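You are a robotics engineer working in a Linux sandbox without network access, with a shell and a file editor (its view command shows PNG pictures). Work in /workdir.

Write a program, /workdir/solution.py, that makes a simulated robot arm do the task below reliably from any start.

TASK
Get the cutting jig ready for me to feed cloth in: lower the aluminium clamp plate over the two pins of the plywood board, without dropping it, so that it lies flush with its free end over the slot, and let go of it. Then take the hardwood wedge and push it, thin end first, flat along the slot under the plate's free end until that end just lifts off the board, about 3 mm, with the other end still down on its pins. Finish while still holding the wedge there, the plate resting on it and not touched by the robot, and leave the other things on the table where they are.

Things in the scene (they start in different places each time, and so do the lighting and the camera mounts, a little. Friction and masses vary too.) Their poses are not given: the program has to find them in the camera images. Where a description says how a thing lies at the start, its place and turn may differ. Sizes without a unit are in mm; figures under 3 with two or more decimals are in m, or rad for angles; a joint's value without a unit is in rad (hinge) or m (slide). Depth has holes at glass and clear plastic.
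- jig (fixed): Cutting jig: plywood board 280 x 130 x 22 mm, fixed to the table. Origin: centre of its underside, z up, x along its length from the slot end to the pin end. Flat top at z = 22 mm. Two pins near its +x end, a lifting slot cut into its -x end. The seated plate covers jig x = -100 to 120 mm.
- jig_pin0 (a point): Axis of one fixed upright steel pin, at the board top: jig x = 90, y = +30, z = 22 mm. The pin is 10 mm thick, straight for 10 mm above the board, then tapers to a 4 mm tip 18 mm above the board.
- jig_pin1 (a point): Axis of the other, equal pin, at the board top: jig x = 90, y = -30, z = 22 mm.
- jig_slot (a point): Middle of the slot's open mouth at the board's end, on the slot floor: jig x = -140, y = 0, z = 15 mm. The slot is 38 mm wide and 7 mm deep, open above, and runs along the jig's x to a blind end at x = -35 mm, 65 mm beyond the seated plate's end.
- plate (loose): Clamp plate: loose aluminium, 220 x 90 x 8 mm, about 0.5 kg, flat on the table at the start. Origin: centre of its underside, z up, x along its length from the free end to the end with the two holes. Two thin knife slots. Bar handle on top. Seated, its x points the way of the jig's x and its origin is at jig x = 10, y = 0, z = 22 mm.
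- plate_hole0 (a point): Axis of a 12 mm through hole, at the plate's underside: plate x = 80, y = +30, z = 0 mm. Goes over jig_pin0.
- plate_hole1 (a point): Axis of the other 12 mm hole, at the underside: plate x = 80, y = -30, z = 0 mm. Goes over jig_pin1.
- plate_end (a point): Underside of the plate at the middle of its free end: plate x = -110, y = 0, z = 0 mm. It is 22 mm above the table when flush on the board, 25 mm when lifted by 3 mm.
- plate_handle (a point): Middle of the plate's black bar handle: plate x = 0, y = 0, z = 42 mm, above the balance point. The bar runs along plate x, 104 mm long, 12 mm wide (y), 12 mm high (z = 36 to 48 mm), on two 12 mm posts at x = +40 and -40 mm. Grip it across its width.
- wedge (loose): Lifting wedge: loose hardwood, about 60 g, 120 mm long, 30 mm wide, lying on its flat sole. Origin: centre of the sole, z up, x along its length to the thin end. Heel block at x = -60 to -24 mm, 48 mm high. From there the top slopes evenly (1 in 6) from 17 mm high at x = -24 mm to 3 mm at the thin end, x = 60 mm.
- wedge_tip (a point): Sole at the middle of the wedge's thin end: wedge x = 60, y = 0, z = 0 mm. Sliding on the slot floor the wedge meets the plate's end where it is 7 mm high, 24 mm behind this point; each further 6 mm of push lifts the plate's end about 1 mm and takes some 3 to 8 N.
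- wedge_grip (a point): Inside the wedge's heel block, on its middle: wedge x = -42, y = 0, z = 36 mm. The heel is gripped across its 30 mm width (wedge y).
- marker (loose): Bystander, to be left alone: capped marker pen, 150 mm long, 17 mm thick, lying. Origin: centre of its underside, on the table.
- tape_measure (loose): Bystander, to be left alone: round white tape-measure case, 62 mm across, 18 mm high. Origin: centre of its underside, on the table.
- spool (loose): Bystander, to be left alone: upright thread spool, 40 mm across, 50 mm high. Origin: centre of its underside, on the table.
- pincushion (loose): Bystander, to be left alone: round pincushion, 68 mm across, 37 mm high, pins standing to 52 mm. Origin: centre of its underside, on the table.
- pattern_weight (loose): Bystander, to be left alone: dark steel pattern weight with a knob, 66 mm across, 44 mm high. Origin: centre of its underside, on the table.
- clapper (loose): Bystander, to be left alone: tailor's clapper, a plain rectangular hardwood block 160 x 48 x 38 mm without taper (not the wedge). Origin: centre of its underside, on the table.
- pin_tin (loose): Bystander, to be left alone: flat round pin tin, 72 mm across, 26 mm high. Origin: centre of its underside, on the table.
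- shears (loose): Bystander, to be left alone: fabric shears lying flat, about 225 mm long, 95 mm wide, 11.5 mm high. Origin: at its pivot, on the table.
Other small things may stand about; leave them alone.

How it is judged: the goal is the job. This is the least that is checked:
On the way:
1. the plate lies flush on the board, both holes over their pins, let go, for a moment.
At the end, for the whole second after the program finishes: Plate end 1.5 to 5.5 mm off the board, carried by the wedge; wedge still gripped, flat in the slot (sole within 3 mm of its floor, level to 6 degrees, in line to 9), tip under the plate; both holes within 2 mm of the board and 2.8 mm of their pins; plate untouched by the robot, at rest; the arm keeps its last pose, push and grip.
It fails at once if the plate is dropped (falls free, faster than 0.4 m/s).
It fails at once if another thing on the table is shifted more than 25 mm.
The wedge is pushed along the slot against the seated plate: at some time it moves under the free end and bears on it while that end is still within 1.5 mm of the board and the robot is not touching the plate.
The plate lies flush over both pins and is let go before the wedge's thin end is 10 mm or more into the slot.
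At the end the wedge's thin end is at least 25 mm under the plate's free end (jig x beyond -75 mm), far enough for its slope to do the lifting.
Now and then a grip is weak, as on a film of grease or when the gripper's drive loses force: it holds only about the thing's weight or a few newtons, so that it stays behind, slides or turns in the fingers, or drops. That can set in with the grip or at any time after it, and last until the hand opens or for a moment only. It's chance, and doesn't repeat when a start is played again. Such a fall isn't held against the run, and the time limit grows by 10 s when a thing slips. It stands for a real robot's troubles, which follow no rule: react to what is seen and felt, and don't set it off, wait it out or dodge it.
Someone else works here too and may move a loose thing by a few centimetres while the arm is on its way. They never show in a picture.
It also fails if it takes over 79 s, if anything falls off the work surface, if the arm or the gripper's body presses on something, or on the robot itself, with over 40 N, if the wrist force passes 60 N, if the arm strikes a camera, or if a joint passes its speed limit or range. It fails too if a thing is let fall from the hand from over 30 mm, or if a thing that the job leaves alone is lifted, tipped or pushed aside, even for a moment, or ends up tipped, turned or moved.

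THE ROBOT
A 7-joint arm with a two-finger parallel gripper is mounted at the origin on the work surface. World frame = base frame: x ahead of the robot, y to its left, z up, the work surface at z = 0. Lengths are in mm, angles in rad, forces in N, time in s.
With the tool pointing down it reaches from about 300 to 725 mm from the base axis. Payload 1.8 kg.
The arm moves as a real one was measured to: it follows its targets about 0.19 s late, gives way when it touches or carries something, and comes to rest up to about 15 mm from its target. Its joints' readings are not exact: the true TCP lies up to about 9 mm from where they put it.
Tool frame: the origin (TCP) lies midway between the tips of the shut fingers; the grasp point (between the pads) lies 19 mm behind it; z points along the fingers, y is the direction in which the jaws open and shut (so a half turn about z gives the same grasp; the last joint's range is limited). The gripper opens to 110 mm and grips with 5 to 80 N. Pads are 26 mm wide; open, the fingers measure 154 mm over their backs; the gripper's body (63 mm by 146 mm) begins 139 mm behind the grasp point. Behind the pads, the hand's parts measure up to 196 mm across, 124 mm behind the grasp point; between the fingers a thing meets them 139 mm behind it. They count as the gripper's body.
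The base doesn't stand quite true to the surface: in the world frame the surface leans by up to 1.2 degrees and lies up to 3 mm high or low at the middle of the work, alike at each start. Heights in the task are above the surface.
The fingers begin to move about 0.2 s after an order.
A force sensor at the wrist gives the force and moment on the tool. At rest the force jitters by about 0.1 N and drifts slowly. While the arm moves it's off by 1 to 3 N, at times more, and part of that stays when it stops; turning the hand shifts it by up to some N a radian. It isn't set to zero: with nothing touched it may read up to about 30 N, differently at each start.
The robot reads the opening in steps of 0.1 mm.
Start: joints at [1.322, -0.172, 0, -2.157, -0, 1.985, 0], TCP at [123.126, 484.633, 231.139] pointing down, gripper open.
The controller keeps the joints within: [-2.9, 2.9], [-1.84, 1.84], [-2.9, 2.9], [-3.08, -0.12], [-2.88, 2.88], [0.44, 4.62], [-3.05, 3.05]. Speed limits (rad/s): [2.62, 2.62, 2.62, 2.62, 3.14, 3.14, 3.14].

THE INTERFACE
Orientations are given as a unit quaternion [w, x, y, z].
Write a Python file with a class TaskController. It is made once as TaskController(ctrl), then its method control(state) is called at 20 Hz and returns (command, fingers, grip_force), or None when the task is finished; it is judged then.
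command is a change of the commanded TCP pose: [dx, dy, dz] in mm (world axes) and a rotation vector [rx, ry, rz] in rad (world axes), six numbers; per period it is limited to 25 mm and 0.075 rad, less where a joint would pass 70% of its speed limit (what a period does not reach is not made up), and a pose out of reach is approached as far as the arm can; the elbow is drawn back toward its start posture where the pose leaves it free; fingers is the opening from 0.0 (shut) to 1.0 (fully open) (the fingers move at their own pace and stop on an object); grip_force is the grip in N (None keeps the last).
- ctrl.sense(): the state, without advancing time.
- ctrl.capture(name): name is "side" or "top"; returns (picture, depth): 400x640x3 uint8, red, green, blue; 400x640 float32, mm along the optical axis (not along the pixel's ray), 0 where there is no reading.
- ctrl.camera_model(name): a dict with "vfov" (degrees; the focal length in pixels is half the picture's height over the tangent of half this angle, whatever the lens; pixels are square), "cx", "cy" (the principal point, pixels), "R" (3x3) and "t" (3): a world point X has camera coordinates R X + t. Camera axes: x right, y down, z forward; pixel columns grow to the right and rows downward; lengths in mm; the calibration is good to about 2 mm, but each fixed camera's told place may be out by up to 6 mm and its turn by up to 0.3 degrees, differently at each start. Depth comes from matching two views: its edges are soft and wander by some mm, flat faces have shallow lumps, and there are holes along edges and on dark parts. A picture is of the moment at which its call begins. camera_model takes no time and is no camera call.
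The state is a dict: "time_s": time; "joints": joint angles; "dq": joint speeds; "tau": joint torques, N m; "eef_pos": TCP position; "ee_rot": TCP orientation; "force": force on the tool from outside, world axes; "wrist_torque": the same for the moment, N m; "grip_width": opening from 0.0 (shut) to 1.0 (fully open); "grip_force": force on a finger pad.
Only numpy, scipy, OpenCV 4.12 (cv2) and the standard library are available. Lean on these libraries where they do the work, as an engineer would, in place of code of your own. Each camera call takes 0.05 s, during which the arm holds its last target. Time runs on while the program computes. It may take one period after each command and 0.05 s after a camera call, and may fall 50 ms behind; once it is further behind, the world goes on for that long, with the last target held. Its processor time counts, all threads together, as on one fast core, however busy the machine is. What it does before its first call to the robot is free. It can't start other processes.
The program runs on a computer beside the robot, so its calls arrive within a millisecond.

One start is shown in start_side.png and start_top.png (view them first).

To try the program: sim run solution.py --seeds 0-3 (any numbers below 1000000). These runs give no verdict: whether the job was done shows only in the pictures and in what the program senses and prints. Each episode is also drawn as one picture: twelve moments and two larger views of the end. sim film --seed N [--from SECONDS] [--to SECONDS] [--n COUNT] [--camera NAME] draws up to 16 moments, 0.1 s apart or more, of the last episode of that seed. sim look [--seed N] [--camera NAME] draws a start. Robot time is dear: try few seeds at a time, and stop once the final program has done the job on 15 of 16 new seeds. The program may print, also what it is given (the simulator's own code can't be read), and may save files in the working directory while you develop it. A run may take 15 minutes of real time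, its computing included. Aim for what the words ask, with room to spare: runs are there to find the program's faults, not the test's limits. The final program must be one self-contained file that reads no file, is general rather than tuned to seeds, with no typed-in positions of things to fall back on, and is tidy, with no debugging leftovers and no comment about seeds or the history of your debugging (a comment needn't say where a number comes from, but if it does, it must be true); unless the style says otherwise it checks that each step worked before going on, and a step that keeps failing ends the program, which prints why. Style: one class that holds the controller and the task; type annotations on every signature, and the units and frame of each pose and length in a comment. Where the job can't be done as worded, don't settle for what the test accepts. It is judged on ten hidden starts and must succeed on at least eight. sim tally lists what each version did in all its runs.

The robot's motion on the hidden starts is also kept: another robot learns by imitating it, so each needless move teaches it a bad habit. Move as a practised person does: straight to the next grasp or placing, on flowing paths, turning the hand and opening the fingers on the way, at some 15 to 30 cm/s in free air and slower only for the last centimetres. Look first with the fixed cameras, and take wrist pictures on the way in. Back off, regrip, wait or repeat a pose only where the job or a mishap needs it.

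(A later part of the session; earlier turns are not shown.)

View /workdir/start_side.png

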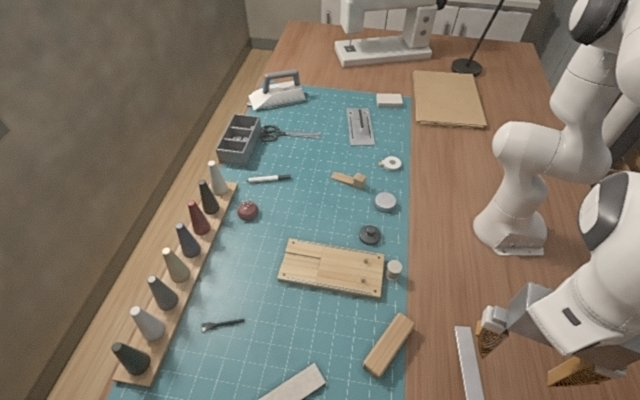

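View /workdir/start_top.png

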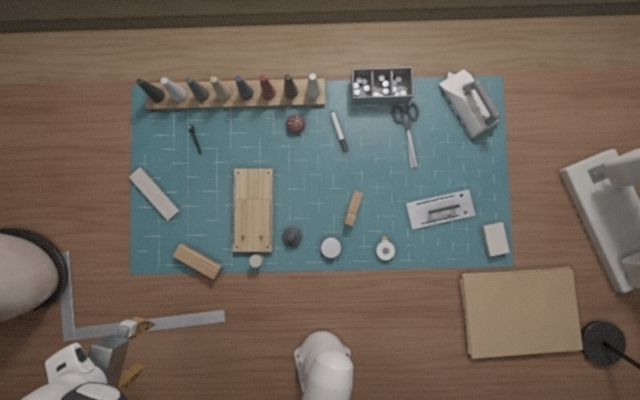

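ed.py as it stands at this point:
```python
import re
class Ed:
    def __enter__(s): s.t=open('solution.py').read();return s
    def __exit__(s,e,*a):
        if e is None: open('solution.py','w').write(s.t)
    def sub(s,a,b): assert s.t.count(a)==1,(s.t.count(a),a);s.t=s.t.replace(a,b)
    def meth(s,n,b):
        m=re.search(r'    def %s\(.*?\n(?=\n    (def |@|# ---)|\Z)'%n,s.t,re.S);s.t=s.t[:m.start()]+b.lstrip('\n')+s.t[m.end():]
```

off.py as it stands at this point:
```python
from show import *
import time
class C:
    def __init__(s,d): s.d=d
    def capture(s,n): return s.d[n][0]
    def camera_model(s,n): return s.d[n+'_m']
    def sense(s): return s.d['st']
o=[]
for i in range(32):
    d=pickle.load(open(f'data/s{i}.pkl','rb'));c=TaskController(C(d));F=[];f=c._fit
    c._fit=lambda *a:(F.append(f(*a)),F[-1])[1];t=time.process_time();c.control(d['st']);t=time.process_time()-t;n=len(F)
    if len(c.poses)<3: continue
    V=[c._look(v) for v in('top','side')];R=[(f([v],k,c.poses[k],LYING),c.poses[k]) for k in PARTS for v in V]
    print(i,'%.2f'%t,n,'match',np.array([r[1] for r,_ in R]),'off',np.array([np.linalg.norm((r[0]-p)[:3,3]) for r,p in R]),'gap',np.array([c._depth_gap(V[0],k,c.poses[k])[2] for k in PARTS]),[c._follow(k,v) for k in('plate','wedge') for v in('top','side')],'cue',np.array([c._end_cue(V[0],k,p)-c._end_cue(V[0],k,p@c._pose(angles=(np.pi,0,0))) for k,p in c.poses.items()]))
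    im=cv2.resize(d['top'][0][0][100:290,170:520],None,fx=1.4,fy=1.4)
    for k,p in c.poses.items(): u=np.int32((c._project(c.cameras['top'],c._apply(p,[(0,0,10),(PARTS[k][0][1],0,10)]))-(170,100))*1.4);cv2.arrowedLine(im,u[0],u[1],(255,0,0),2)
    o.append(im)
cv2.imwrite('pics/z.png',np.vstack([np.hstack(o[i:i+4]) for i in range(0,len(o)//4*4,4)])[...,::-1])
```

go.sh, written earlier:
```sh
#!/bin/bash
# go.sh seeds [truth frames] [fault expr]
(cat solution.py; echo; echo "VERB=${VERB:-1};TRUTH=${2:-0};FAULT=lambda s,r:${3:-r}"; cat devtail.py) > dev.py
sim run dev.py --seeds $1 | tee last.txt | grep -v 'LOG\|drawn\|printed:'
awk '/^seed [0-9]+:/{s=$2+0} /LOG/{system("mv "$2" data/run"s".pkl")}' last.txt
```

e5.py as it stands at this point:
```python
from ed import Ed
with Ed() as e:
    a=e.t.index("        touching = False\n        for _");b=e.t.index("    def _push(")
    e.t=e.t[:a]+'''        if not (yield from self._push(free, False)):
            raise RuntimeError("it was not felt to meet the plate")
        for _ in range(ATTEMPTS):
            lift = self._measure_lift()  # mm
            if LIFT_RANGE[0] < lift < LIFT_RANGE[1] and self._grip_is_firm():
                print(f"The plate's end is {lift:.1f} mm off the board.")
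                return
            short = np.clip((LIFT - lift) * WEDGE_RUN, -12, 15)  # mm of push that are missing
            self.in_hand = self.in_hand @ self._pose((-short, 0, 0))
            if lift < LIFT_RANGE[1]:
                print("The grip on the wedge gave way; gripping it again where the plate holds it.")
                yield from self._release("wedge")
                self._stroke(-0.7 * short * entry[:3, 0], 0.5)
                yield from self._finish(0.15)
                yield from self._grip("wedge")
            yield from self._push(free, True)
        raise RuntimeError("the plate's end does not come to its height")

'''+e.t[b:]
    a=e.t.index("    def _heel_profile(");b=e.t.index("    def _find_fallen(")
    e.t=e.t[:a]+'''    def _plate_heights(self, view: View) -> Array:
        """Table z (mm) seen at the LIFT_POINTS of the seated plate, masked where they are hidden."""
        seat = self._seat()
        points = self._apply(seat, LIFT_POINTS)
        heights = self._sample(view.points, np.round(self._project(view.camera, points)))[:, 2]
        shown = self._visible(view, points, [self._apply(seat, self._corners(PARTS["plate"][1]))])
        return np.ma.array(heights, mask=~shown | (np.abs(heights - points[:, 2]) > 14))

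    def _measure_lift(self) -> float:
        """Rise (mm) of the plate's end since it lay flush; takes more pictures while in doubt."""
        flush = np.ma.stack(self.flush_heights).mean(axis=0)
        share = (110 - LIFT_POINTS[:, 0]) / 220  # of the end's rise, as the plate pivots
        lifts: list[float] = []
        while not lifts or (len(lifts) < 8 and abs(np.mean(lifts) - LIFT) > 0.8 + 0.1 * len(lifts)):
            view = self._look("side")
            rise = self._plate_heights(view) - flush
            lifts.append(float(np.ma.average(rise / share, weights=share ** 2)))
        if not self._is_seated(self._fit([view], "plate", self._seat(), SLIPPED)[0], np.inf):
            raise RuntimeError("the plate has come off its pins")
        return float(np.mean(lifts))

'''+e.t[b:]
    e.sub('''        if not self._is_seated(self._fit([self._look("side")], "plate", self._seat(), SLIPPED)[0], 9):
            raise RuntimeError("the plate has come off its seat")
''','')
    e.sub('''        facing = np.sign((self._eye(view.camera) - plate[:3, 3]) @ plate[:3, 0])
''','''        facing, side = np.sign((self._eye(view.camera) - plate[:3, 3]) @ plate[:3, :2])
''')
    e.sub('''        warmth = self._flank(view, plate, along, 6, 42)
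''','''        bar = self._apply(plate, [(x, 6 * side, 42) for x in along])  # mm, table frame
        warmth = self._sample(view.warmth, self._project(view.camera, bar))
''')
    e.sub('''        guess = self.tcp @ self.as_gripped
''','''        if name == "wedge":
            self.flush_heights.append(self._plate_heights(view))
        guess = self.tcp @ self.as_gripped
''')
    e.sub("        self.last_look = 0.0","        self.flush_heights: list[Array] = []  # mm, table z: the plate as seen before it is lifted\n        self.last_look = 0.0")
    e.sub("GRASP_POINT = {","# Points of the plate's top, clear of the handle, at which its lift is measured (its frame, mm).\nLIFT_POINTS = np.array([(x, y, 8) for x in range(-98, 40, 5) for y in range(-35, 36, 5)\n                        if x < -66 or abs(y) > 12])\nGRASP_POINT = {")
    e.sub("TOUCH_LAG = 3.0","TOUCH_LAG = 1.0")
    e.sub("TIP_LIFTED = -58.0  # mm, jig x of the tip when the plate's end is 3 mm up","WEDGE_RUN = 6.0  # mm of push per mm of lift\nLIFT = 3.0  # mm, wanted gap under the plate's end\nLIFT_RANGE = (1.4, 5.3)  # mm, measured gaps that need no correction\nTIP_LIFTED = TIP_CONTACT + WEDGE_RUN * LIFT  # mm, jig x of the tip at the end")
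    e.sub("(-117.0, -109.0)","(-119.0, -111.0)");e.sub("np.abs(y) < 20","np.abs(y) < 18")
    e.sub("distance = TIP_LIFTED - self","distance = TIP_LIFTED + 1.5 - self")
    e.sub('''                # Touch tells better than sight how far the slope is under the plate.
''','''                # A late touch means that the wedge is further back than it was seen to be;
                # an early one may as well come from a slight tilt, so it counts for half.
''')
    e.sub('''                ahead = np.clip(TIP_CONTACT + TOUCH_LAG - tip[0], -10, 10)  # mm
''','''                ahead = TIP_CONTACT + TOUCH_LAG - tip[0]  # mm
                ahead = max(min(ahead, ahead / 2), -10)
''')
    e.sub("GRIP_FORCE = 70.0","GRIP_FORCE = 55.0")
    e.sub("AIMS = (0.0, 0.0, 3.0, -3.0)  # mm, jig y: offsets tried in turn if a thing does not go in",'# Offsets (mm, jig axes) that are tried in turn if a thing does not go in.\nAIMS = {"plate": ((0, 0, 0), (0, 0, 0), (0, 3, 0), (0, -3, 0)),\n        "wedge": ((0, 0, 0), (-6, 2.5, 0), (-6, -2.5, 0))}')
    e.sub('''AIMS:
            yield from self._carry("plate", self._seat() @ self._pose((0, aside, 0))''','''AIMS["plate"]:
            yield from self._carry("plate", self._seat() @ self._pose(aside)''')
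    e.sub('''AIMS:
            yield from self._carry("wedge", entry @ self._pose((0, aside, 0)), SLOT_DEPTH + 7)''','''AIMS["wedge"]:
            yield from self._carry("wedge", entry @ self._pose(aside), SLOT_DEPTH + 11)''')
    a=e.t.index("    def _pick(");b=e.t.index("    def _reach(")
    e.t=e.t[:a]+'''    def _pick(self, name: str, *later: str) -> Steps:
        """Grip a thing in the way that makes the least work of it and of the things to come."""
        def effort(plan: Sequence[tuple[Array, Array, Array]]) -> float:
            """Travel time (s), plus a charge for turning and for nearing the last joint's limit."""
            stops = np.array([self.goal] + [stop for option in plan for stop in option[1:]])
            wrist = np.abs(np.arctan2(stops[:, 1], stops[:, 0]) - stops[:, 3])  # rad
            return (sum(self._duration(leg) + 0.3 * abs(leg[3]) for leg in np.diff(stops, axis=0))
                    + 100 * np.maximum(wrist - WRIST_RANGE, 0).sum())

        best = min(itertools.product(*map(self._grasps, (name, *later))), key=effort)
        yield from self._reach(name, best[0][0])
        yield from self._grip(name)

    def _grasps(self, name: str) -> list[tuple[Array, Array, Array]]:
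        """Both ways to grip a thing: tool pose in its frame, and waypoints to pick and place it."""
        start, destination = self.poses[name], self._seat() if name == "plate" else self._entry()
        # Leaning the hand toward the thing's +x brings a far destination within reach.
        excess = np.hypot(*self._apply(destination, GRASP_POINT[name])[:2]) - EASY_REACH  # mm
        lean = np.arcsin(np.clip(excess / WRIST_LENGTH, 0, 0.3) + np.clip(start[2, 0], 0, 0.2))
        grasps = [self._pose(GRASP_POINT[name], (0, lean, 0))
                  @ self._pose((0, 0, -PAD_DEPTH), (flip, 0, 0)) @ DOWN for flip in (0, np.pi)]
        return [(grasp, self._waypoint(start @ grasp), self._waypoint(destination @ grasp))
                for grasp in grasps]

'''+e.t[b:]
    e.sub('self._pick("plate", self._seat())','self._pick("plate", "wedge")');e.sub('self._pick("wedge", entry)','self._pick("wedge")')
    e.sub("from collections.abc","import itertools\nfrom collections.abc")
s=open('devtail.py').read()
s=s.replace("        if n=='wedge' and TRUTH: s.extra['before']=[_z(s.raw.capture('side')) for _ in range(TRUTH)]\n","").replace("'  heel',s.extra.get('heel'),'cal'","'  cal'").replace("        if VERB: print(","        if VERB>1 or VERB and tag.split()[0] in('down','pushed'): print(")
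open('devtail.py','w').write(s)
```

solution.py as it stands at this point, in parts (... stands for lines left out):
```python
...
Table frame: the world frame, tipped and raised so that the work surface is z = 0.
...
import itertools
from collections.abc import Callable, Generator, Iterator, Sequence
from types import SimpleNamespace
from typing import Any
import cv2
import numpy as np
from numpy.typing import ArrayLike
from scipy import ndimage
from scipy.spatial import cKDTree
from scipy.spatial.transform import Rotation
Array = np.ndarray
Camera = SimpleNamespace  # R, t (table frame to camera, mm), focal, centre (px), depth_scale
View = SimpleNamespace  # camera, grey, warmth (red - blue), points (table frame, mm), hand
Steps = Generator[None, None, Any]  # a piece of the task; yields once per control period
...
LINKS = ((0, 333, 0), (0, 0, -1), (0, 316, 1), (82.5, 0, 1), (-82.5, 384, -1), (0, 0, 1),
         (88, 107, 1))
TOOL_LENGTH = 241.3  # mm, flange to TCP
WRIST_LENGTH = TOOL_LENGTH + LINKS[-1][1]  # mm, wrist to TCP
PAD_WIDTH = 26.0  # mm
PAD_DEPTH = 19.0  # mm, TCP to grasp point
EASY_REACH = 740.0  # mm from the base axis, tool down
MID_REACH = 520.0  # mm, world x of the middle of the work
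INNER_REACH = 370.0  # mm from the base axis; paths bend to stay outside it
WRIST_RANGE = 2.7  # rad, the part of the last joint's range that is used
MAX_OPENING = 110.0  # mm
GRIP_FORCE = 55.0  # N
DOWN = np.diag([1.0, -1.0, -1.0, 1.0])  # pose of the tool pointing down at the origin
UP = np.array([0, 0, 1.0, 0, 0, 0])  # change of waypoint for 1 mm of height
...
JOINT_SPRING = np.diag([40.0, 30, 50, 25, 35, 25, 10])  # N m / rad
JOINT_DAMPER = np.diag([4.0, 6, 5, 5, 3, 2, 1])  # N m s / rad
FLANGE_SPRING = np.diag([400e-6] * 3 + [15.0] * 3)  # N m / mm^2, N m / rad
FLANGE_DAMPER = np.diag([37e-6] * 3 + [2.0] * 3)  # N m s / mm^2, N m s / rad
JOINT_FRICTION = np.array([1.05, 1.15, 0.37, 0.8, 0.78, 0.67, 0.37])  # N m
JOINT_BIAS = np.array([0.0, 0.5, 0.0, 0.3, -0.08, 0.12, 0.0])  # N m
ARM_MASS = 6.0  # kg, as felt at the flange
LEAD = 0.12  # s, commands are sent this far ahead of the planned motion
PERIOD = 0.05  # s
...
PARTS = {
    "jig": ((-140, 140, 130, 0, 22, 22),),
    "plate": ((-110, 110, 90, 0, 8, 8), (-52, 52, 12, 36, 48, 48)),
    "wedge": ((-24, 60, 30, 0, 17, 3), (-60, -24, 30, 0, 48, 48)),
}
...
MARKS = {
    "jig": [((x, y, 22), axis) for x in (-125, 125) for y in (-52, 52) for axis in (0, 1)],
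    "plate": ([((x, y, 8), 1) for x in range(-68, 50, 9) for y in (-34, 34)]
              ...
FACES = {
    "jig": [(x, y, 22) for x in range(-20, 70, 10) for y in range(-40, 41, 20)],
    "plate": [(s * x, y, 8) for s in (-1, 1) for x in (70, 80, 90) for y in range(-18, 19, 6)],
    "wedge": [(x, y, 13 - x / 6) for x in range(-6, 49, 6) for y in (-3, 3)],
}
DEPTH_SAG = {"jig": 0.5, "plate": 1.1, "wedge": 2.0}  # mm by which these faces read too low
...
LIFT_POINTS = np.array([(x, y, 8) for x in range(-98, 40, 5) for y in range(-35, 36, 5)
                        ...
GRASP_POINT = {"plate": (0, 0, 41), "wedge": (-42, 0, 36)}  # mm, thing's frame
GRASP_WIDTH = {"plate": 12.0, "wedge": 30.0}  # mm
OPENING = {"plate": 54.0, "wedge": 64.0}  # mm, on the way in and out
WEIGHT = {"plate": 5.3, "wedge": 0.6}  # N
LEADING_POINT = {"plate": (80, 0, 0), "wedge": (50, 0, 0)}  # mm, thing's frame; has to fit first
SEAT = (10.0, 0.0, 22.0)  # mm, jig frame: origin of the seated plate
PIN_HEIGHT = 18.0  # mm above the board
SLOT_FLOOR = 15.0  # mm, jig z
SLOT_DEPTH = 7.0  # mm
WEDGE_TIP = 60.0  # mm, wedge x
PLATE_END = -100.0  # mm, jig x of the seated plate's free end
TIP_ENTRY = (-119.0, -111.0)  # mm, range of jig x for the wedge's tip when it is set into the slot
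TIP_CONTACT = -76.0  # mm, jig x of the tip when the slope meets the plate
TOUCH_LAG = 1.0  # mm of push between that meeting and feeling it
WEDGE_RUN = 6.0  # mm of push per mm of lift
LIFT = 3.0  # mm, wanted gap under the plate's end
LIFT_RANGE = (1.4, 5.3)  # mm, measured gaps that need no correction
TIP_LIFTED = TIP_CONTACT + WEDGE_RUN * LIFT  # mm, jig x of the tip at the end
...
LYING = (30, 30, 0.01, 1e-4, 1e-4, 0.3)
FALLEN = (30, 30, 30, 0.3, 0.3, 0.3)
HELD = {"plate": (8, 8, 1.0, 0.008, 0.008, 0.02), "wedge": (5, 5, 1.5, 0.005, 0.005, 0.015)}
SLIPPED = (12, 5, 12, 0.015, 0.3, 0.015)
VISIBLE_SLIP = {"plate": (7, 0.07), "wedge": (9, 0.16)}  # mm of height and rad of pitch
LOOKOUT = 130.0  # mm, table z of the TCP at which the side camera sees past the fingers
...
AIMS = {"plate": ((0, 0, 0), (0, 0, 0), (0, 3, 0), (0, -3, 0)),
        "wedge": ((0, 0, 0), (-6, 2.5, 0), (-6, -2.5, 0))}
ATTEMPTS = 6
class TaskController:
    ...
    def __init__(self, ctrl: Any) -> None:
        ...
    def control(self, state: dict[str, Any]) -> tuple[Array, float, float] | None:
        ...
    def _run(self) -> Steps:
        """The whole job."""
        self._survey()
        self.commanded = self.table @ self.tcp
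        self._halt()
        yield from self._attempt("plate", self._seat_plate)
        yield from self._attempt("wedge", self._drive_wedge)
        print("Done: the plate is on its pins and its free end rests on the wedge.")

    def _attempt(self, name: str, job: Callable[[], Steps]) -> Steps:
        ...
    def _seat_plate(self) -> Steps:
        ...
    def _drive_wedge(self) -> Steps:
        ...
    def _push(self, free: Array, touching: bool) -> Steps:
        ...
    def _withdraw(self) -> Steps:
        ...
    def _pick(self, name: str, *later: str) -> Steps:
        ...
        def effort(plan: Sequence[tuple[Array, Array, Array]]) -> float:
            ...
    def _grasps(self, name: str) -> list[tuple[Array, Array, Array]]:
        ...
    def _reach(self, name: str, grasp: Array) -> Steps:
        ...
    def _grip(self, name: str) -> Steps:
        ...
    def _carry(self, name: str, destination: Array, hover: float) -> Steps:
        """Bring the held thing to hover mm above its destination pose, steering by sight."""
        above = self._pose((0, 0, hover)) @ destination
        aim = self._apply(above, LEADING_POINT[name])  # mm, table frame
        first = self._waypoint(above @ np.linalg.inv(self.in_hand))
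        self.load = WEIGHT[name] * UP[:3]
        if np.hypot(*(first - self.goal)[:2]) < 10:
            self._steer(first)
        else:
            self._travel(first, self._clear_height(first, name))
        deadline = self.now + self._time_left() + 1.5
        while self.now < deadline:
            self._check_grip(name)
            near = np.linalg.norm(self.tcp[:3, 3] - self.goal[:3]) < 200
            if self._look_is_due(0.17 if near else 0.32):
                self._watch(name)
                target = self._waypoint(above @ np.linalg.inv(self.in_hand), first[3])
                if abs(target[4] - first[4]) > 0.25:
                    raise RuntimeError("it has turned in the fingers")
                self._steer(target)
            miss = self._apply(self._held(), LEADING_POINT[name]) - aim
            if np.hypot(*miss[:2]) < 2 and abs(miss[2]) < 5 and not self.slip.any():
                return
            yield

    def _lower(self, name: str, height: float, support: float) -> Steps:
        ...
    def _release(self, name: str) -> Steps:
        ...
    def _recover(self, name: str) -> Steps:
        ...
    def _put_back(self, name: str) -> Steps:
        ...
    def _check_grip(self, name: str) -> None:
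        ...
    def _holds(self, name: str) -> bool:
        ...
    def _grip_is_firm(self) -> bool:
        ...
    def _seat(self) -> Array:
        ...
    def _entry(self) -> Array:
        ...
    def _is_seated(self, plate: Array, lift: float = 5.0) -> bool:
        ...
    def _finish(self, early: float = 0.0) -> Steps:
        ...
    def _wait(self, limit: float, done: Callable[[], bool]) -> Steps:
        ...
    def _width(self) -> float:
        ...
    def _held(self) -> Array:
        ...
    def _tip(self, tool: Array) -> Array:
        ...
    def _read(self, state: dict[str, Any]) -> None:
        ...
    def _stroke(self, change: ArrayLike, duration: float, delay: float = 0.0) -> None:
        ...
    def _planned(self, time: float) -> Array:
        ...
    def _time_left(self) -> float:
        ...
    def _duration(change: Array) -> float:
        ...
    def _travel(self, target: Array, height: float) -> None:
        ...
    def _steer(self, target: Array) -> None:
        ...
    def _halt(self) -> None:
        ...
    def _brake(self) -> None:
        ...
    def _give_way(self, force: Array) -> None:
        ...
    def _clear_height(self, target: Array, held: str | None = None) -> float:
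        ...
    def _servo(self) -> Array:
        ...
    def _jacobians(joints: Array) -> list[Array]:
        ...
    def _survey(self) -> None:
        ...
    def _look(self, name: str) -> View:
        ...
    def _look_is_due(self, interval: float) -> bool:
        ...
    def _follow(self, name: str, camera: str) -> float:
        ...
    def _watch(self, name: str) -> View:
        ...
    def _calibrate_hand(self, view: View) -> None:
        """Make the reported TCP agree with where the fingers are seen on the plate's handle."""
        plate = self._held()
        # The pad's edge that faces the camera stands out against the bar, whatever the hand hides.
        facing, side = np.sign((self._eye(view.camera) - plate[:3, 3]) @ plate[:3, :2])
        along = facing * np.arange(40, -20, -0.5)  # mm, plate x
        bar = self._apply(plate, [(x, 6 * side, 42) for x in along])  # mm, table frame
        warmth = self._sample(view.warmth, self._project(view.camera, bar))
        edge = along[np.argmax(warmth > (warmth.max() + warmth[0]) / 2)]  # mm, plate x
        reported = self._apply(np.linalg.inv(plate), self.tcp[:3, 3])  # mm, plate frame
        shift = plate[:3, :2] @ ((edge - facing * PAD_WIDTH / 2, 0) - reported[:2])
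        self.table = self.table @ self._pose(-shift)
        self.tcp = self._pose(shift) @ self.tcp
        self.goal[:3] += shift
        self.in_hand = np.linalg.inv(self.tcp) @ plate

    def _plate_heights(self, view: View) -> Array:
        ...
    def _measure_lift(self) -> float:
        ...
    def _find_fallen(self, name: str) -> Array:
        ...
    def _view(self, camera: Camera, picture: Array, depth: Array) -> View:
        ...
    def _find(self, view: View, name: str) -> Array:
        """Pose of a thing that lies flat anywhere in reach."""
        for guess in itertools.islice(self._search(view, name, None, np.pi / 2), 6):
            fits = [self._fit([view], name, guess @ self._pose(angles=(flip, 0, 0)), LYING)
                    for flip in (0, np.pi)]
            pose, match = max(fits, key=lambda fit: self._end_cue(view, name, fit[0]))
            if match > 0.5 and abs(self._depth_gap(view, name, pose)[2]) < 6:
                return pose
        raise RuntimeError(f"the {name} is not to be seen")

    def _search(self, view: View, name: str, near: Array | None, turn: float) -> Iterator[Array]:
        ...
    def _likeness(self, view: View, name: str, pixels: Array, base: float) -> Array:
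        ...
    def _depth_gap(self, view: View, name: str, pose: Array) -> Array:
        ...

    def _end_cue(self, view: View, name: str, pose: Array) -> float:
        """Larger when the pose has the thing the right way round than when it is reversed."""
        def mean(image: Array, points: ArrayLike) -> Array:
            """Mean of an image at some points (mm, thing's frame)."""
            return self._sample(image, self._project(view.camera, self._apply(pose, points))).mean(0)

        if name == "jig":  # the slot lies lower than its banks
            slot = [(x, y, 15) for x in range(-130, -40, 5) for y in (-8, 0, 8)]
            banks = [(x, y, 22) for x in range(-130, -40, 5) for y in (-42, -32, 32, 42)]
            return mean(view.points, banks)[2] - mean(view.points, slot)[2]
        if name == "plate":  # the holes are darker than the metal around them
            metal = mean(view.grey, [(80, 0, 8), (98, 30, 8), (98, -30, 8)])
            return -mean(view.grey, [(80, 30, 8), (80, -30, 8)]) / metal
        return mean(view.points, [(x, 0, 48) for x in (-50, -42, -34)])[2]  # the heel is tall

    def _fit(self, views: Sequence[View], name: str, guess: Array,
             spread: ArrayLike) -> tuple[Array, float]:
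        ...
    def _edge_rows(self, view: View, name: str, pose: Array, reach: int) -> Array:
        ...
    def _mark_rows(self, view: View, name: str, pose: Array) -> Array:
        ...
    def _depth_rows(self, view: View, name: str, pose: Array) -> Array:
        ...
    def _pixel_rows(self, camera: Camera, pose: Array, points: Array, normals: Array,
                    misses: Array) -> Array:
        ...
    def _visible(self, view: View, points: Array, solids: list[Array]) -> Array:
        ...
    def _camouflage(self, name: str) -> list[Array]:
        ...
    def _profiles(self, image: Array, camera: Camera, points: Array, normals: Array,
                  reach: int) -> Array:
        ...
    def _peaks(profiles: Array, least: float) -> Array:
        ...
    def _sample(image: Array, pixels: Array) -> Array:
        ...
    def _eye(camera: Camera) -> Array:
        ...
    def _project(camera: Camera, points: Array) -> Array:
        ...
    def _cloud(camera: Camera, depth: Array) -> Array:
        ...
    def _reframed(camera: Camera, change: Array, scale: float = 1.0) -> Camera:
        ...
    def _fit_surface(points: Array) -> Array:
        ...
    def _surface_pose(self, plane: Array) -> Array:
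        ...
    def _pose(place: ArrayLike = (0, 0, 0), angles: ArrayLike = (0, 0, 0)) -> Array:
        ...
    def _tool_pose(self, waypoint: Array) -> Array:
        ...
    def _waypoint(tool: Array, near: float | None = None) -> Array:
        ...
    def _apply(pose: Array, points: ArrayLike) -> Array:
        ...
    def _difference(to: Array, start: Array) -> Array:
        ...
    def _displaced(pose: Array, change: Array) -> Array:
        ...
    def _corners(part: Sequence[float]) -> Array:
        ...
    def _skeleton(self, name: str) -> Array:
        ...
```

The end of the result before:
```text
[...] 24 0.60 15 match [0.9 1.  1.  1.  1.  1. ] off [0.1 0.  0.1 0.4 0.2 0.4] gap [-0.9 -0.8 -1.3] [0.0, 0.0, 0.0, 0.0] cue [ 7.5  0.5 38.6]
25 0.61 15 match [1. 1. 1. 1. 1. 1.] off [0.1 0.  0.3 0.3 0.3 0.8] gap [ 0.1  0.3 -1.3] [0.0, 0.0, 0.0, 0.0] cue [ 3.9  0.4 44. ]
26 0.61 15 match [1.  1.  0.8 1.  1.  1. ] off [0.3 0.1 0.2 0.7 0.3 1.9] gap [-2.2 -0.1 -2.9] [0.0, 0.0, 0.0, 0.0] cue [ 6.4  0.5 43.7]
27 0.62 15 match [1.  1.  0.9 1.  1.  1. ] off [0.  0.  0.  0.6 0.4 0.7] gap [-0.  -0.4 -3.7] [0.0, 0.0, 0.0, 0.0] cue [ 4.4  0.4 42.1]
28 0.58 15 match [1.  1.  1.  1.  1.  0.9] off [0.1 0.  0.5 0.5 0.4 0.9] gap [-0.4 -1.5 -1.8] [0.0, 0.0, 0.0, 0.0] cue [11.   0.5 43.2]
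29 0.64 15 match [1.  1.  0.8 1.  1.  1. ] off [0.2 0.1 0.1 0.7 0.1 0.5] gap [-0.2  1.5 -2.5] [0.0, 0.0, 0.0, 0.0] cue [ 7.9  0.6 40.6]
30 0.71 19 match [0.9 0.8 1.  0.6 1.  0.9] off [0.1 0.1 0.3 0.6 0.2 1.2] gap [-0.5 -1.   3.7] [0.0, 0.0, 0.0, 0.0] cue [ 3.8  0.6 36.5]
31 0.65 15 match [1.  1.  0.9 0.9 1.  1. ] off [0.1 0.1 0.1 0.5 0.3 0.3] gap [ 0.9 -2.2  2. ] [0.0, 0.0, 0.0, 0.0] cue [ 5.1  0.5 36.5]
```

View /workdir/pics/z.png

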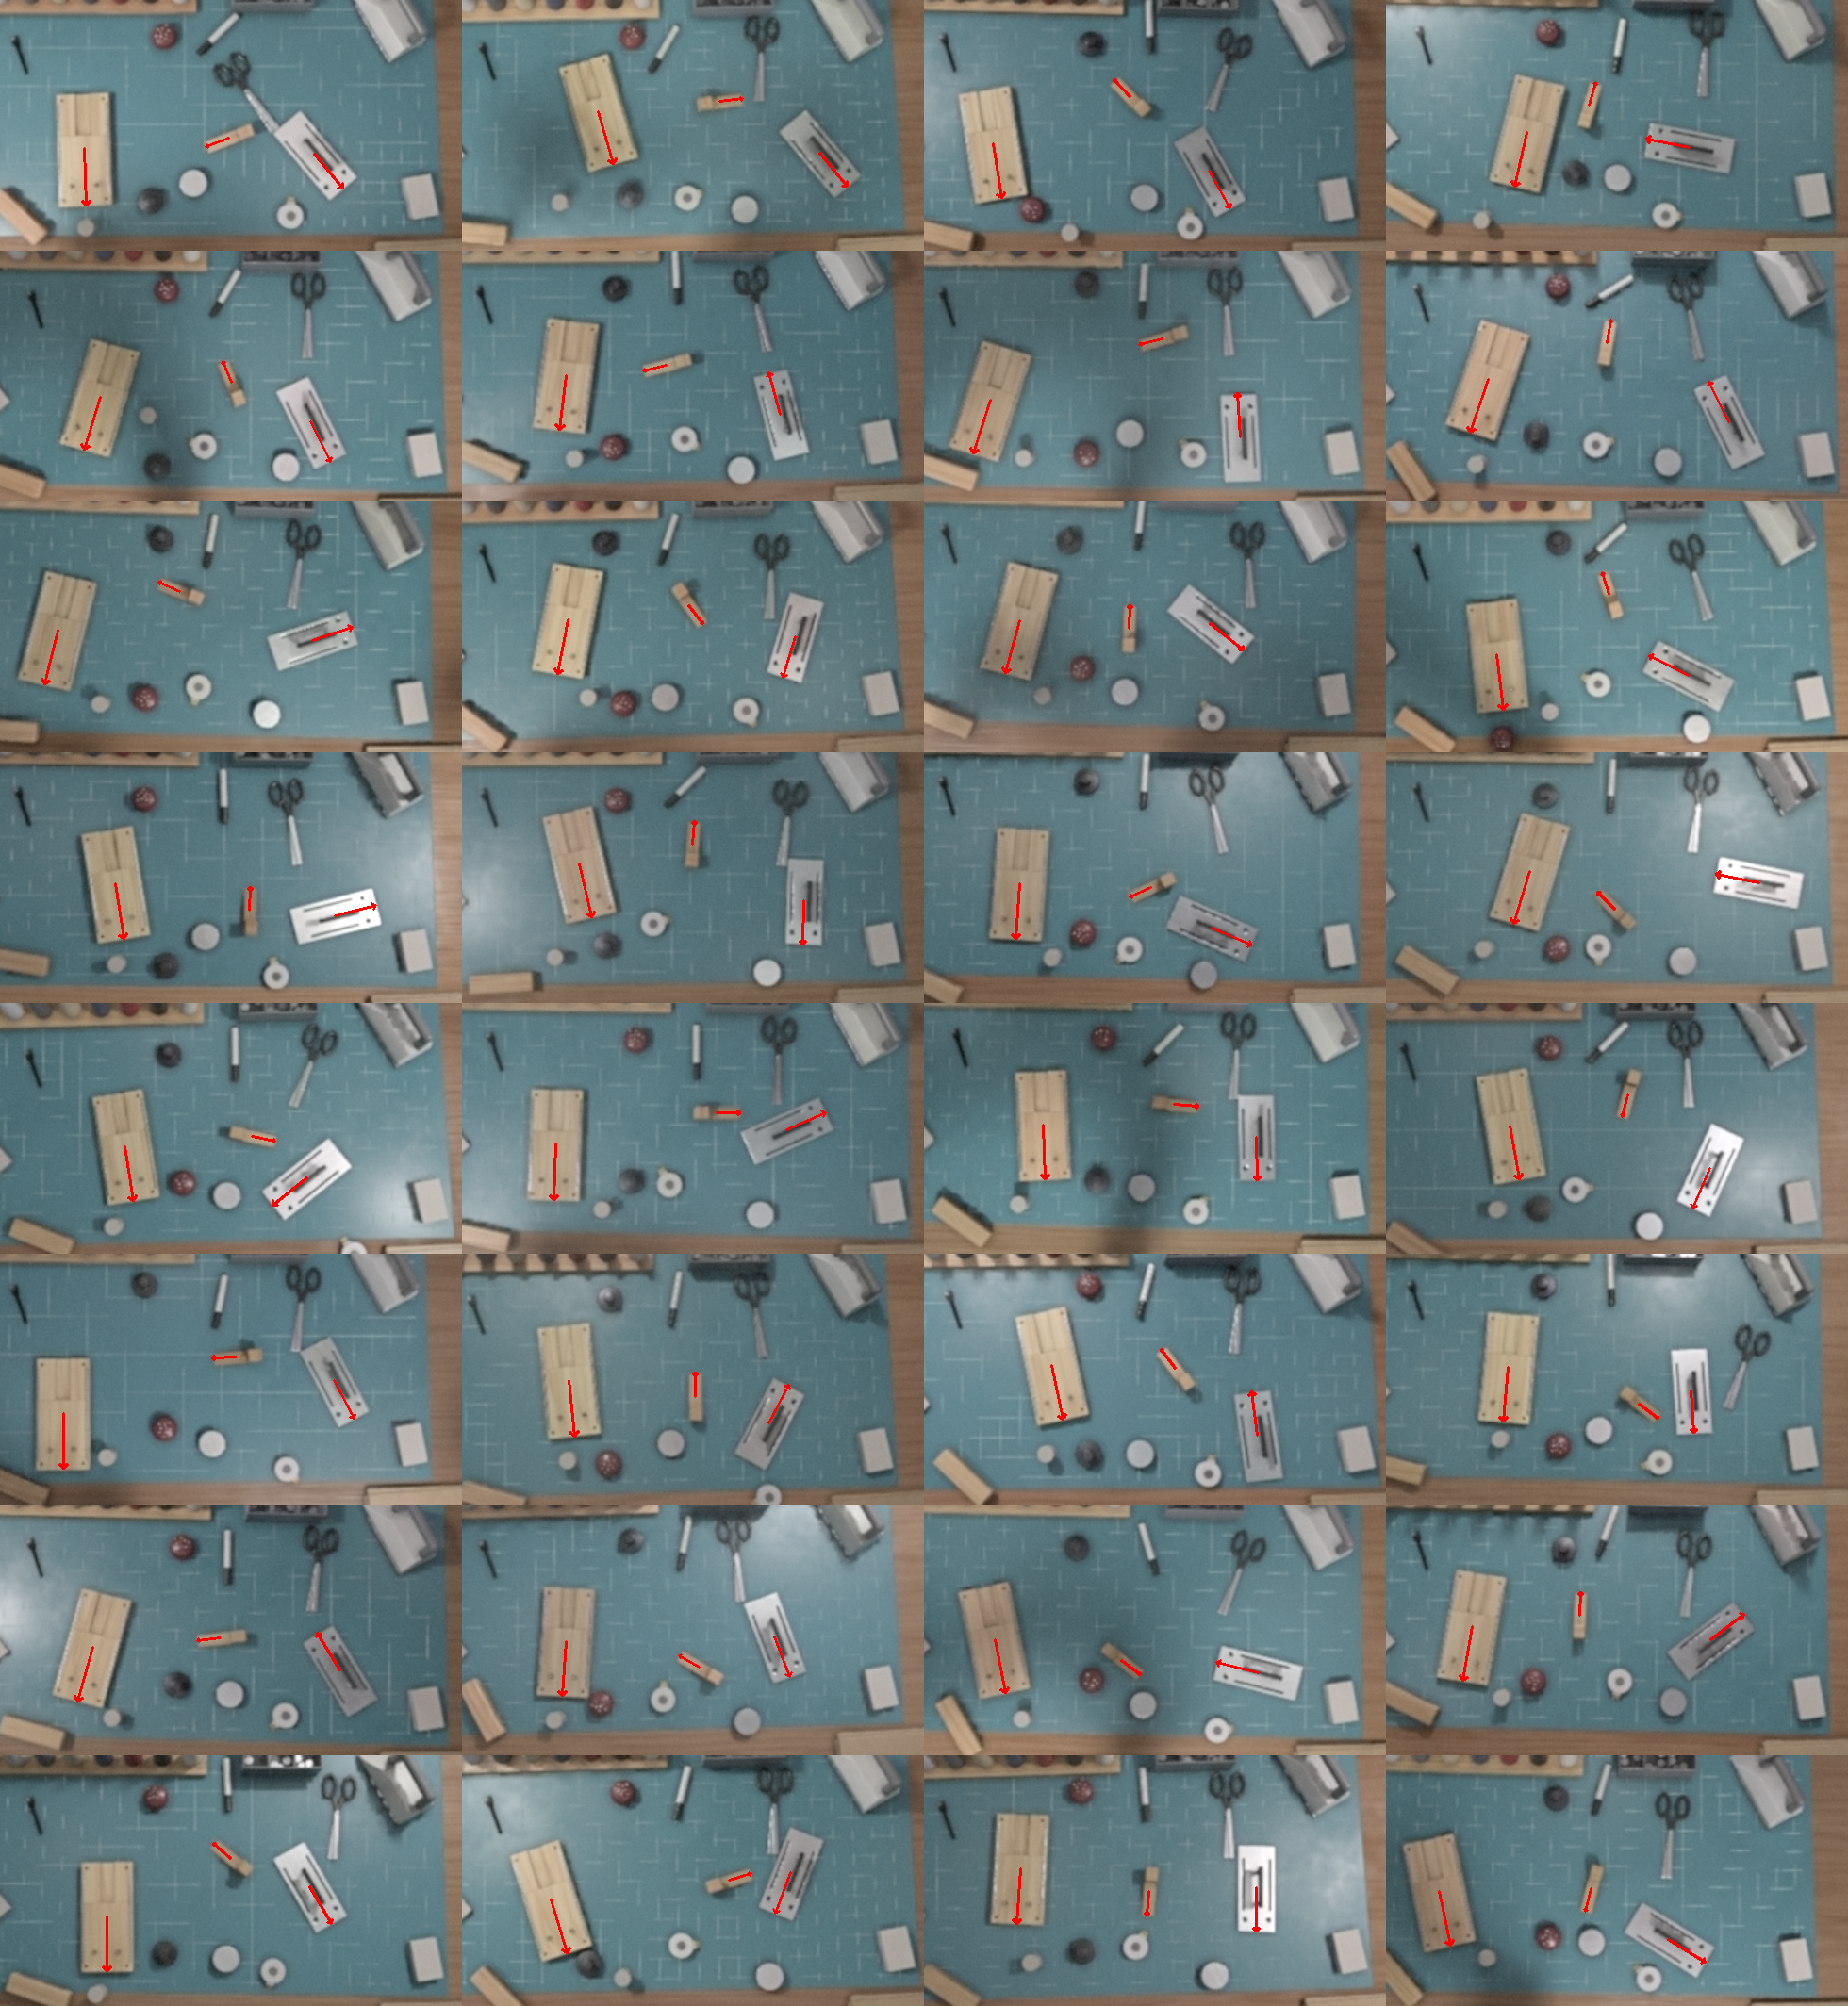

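```bash
cd /workdir; cat > e7.py <<'E'
from ed import Ed
with Ed() as e:
    e.sub("np.pi / 2), 6):","np.pi / 2), 10):")
    e.sub("            if match > 0.5 and abs(self._depth_gap(view, name, pose)[2]) < 6:\n",'''            x0, x1, *_, top = PARTS[name][-1]
            ridge = self._apply(pose, np.linspace((x0, 0, top), (x1, 0, top), 12))  # its highest part
            tall = self._sample(view.points, self._project(view.camera, ridge))[:, 2].max() > top / 2
            if match > 0.5 and tall and abs(self._depth_gap(view, name, pose)[2]) < 9:
''')
    e.sub("# the slot lies lower than its banks","# the slot lies lower than its banks, and the pins show on the wood")
    e.sub("            return mean(view.points, banks)[2] - mean(view.points, slot)[2]\n",'''            pins = [(90 + x, pin + y, 28) for pin in (-30, 30)
                    for x in range(-9, 10, 3) for y in range(-9, 10, 3)]
            contrast = seen(view.grey, pins).std() / seen(view.grey, pins).mean()
            return mean(view.points, banks)[2] - mean(view.points, slot)[2] + 100 * contrast
''')
    e.sub('''        def mean(image: Array, points: ArrayLike) -> Array:
            """Mean of an image at some points (mm, thing's frame)."""
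            return self._sample(image, self._project(view.camera, self._apply(pose, points))).mean(0)
''','''        def seen(image: Array, points: ArrayLike) -> Array:
            """An image at some points (mm, thing's frame)."""
            return self._sample(image, self._project(view.camera, self._apply(pose, points)))

        def height(points: ArrayLike) -> float:
            """Mean table z (mm) seen at some points (mm, thing's frame)."""
            return seen(view.points, points)[:, 2].mean()
''')
    e.sub("mean(view.points, banks)[2] - mean(view.points, slot)[2]","height(banks) - height(slot)")
    e.sub("mean(view.grey, [(80, 0, 8), (98, 30, 8), (98, -30, 8)])","seen(view.grey, [(80, 0, 8), (98, 30, 8), (98, -30, 8)]).mean()")
    e.sub("-mean(view.grey, [(80, 30, 8), (80, -30, 8)])","-seen(view.grey, [(80, 30, 8), (80, -30, 8)]).mean()")
    e.sub("mean(view.points, [(x, 0, 48) for x in (-50, -42, -34)])[2]","height([(x, 0, 48) for x in (-50, -42, -34)])")
    e.sub('''        shift = plate[:3, :2] @ ((edge - facing * PAD_WIDTH / 2, 0) - reported[:2])
        self.table = self.table @ self._pose(-shift)
        self.tcp = self._pose(shift) @ self.tcp
        self.goal[:3] += shift
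        self.in_hand = np.linalg.inv(self.tcp) @ plate
''','''        self._correct_tcp(plate[:3, :2] @ ((edge - facing * PAD_WIDTH / 2, 0) - reported[:2]))
        self.in_hand = np.linalg.inv(self.tcp) @ plate

    def _correct_tcp(self, shift: Array) -> None:
        """From now on take the TCP to be shift (mm, table axes) away from where it was reported."""
        self.table = self.table @ self._pose(-shift)
        self.tcp = self._pose(shift) @ self.tcp
        self.goal[:3] += shift
''')
    e.sub('''        self._survey()
''','''        self._survey()
        outward = self.poses["plate"][:3, 3]  # mm, table frame
        self._correct_tcp(-SHORTFALL * outward / np.linalg.norm(outward))
''')
    e.sub("MID_REACH = ","SHORTFALL = 4.5  # mm that the fingers tend to be nearer the base axis than the joints report\nMID_REACH = ")
    e.meth('_steer','''
    def _steer(self, target: Array, least: float = 0.0) -> None:
        """Blend in a correction over at least least s, so that the motion ends at another waypoint."""
        self._stroke(target - self.goal, max(least, self._duration(target - self.goal)))
'''.replace("over at least least s","lasting span s or more").replace("least","span"))
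    e.sub('''fingers")
                self._steer(target)''','''fingers")
                self._steer(target, self._time_left() - 0.9)''')
s=open('devtail.py').read()
s+='''
def inject(s,r,tag,t0,t1,f=None,F=None):
    t=[t for k,t in s.ev if k==tag]
    if t and t0<s.state['time_s']-t[0]<t1 and not s.extra.get('over'):
        if r[1]>0: s.extra['over']=1;return r
        return r[0],r[1] if f is None else f/110,F or r[2]
    return r
'''
open('devtail.py','w').write(s)
E
python3 e7.py; python3 off.py | awk -F'cue' '{printf "%s", $2}'; echo; ./go.sh 17-19 0 "inject(s,r,'picked plate',1.3+s.poses['jig'][0,3]%1.5,9,f=40)"; ./go.sh 20-23 0 "inject(s,r,'picked wedge',.9+s.poses['jig'][0,3]%1.2,9,f=45)"
```

```text
 [ 8.4  0.5 39.8] [11.6  0.5 45.1] [15.9  0.6 38.9] [15.1  0.5 41.2] [12.8  0.5 38. ] [17.   0.5 43.3] [10.2  0.4 37.9] [14.6  0.6 43.8] [11.   0.5 39.9] [13.2  0.6 42.5] [11.6  0.6 32.4] [14.9  0.6 36.2] [11.6  0.6 39.5] [10.4  0.5 44.1] [12.6  0.4 38.2] [10.3  0.5 40.2] [ 8.8  0.6 45.3] [11.3  0.4 42.9] [13.9  0.4 37.7] [11.   0.6 44. ] [13.5  0.5 34.8] [ 9.9  0.6 40.5] [11.4  0.5 42.8] [14.3  0.5 41.6] [13.4  0.5 38.6] [ 7.5  0.4 44. ] [11.8  0.5 43.7] [ 8.6  0.4 42.1] [17.3  0.5 43.2] [13.7  0.6 40.6] [ 9.5  0.6 36.5] [ 9.1  0.5 36.5]
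seed 17: ran (20.79 s, 0.54 s of it while the program computed)
  peaks (forces smoothed over 0.04 s; joint_speed as a share of its limit): {'wrist_N': 8.29, 'joint_speed': 0.6}
      11.34 down plate [9.6 0.  9.5 0.  0.  0. ] kin [ 3.   4.8  8.9 -0.4  0.4 -0. ] w 40.0
    The plate did not go down over the pins; aiming again.
      13.59 down plate [ 9.7 -0.2  8.   0.  -0.  -0. ] kin [ 3.2  4.7  7.3 -0.4  0.4 -0.1] w 40.0
    The plate did not go down over the pins; aiming again.
    The plate, attempt 1 (15.3 s): it is not between the fingers
    The plate, attempt 2 (16.7 s): it is not to be seen
    The plate, attempt 3 (17.2 s): it is not to be seen
    The plate, attempt 4 (17.8 s): it is not to be seen
    The plate, attempt 5 (18.3 s): it is not to be seen
    The plate, attempt 6 (18.9 s): it is not to be seen
    Stopped: the plate is not in place after 6 attempts
      cal None
seed 18: ran (24.48 s, 0.58 s of it while the program computed)
  peaks (forces smoothed over 0.04 s; joint_speed as a share of its limit): {'wrist_N': 6.41, 'joint_speed': 0.6}; upsets: ['wedge was moved 35 mm at 3.5 s']
      10.33 SLIP plate [  4.1  -4.6 -26.9  -0.4   0.5  -0.6]
      12.63 down plate [ 9.7  0.   8.3  0.  -0.   0. ] kin [ 8.9  1.7  9.3 -0.   0.   0.3] w 40.0
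      12.68 SLIP plate [ 0.2 -3.1 12.9 -0.4  1.2 -1.2]
      13.58 follow wedge top 36.5
      20.38 down wedge [-179.5    0.3   13.6   -0.     0.     0. ] kin [-179.4   -1.9   12.5   -0.     0.1    0. ] w 28.0
      22.58 pushed [-117.1    0.6   15.5   -0.     0.1   -0. ] kin [-120.2   -1.6   14.5   -0.     0.1   -0.1] w 28.0
    The plate's end is 3.2 mm off the board.
    Done: the plate is on its pins and its free end rests on the wedge.
      cal [-2.9  7.   0.1]
seed 19: ran (20.79 s, 0.59 s of it while the program computed)
  peaks (forces smoothed over 0.04 s; joint_speed as a share of its limit): {'wrist_N': 8.17, 'joint_speed': 0.23}
      11.09 down plate [ 9.6  0.1  9.4  0.  -0.   0. ] kin [ 7.6 -1.6 11.  -0.6 -0.   0. ] w 40.0
    The plate did not go down over the pins; aiming again.
      13.34 down plate [ 9.7  0.   8.  -0.  -0.  -0. ] kin [ 7.7 -1.7  9.6 -0.6 -0.   0. ] w 40.0
    The plate did not go down over the pins; aiming again.
    The plate, attempt 1 (15.3 s): it is not between the fingers
    The plate, attempt 2 (16.7 s): it is not to be seen
    The plate, attempt 3 (17.2 s): it is not to be seen
    The plate, attempt 4 (17.8 s): it is not to be seen
    The plate, attempt 5 (18.3 s): it is not to be seen
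    The plate, attempt 6 (18.9 s): it is not to be seen
    Stopped: the plate is not in place after 6 attempts
      cal None
3 run
seed 20: ran (27.13 s, 0.88 s of it while the program computed)
  peaks (forces smoothed over 0.04 s; joint_speed as a share of its limit): {'wrist_N': 18.86, 'joint_speed': 0.3}; upsets: ['wedge was moved 26 mm at 3.3 s']
      11.10 down plate [10.  -0.1 22.5 -0.   0.  -0. ] kin [ 5.6 -7.  23.9 -0.5  0.3 -0.2] w 9.3
      13.00 follow wedge top 26.7
    The wedge, attempt 1 (14.7 s): the fingers met something on the way down
      fallen wedge [-120.1  429.2    0.   -85.1    0.     0. ]
    The wedge, attempt 2 (16.8 s): the fingers met something on the way down
      fallen wedge [-122.6  430.3    0.   -84.3    0.     0. ]
    The wedge, attempt 3 (18.9 s): the fingers met something on the way down
      fallen wedge [-125.   430.8    0.   -83.1    0.     0. ]
    The wedge, attempt 4 (21.0 s): the fingers met something on the way down
      fallen wedge [-127.7  431.7    0.   -82.2    0.     0. ]
    The wedge, attempt 5 (23.1 s): the fingers met something on the way down
      fallen wedge [-130.2  432.5    0.   -81.1    0.     0. ]
    The wedge, attempt 6 (25.2 s): the fingers met something on the way down
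    Stopped: the wedge is not in place after 6 attempts
      cal [-29.1  -7.8  -0.2]
seed 21: stopped at 42.62 s: the force at the wrist passed 60 N (42.62 s, 0.55 s of it while the program computed)
  peaks (forces smoothed over 0.04 s; joint_speed as a share of its limit): {'wrist_N': 60.15, 'joint_speed': 0.66}
      12.14 down plate [ 9.2 -1.  19.8  0.   0.1 -0. ] kin [ 0.8  3.8 21.3  0.1  0.4  0.2] w 9.3
      27.64 down wedge [-179.2   -0.2   12.4    0.    -0.     0. ] kin [-183.5   -1.4   12.7    0.2   -0.     0. ] w 45.0
      29.84 pushed [-115.8    0.3   11.7    0.    -0.     0. ] kin [-120.1   -0.8   12.1    0.2   -0.     0. ] w 45.0
    The wedge, attempt 1 (29.8 s): it was not felt to meet the plate
    The wedge, attempt 2 (30.9 s): it is not between the fingers
      fallen wedge [-297.1  -21.8   11.1   84.8   -0.2  -14. ]
      36.20 follow wedge side 72.7
    The wedge, attempt 3 (41.9 s): the fingers met something on the way down
seed 22: ran (31.87 s, 0.57 s of it while the program computed)
  peaks (forces smoothed over 0.04 s; joint_speed as a share of its limit): {'wrist_N': 6.65, 'joint_speed': 0.41}
      12.72 down plate [ 9.6 -0.4 21.2 -0.   0.   0.1] kin [ 2.5 -2.6 22.  -0.1  0.2  0.2] w 9.3
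      23.52 down wedge [-179.2   -0.2   12.4    0.    -0.     0. ] kin [-179.3    0.1   12.1    0.1   -0.     0. ] w 45.0
      25.72 pushed [-115.7    0.9   11.7    0.    -0.     0. ] kin [-115.8    1.1   11.4    0.1   -0.     0. ] w 45.0
    The wedge, attempt 1 (25.7 s): it was not felt to meet the plate
    The wedge, attempt 2 (27.4 s): it is not between the fingers
    The wedge, attempt 3 (28.3 s): it is not to be seen
    The wedge, attempt 4 (28.9 s): it is not to be seen
    The wedge, attempt 5 (29.4 s): it is not to be seen
    The wedge, attempt 6 (30.0 s): it is not to be seen
    Stopped: the wedge is not in place after 6 attempts
      cal [-4.4 -5.  -0. ]
seed 23: ran (29.88 s, 0.63 s of it while the program computed)
  peaks (forces smoothed over 0.04 s; joint_speed as a share of its limit): {'wrist_N': 10.41, 'joint_speed': 0.67}; upsets: ['plate was moved 27 mm at 3.4 s']
      3.58 follow plate top 27.9
      9.78 down plate [ 8.7 -0.1 22.  -0.   0.2 -0. ] kin [ 5.9 -3.5 22.6 -0.4  0.2 -0.2] w 9.3
      15.88 SLIP wedge [ -8.1  -7.2 -33.6   0.1 -13.2  -0. ]
      16.63 SLIP wedge [ -6.   -7.  -16.3   0.2  -7.3  -0.1]
    The wedge, attempt 1 (16.6 s): it has turned in the fingers
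      20.68 down wedge [ 65.8 347.7  -8.4  57.8  -0.3  -0. ] kin [ 65.8 347.7  -8.4  57.8  -0.3  -0. ] w 45.0
      fallen wedge [198.3 414.7  -2.2 120.9  10.7  -2.5]
    The wedge, attempt 2 (24.9 s): it is not between the fingers
    The wedge, attempt 3 (26.3 s): it is not to be seen
    The wedge, attempt 4 (26.9 s): it is not to be seen
    The wedge, attempt 5 (27.4 s): it is not to be seen
    The wedge, attempt 6 (28.0 s): it is not to be seen
    Stopped: the wedge is not in place after 6 attempts
      cal [-3.3 -3.5 -0. ]
4 run
```

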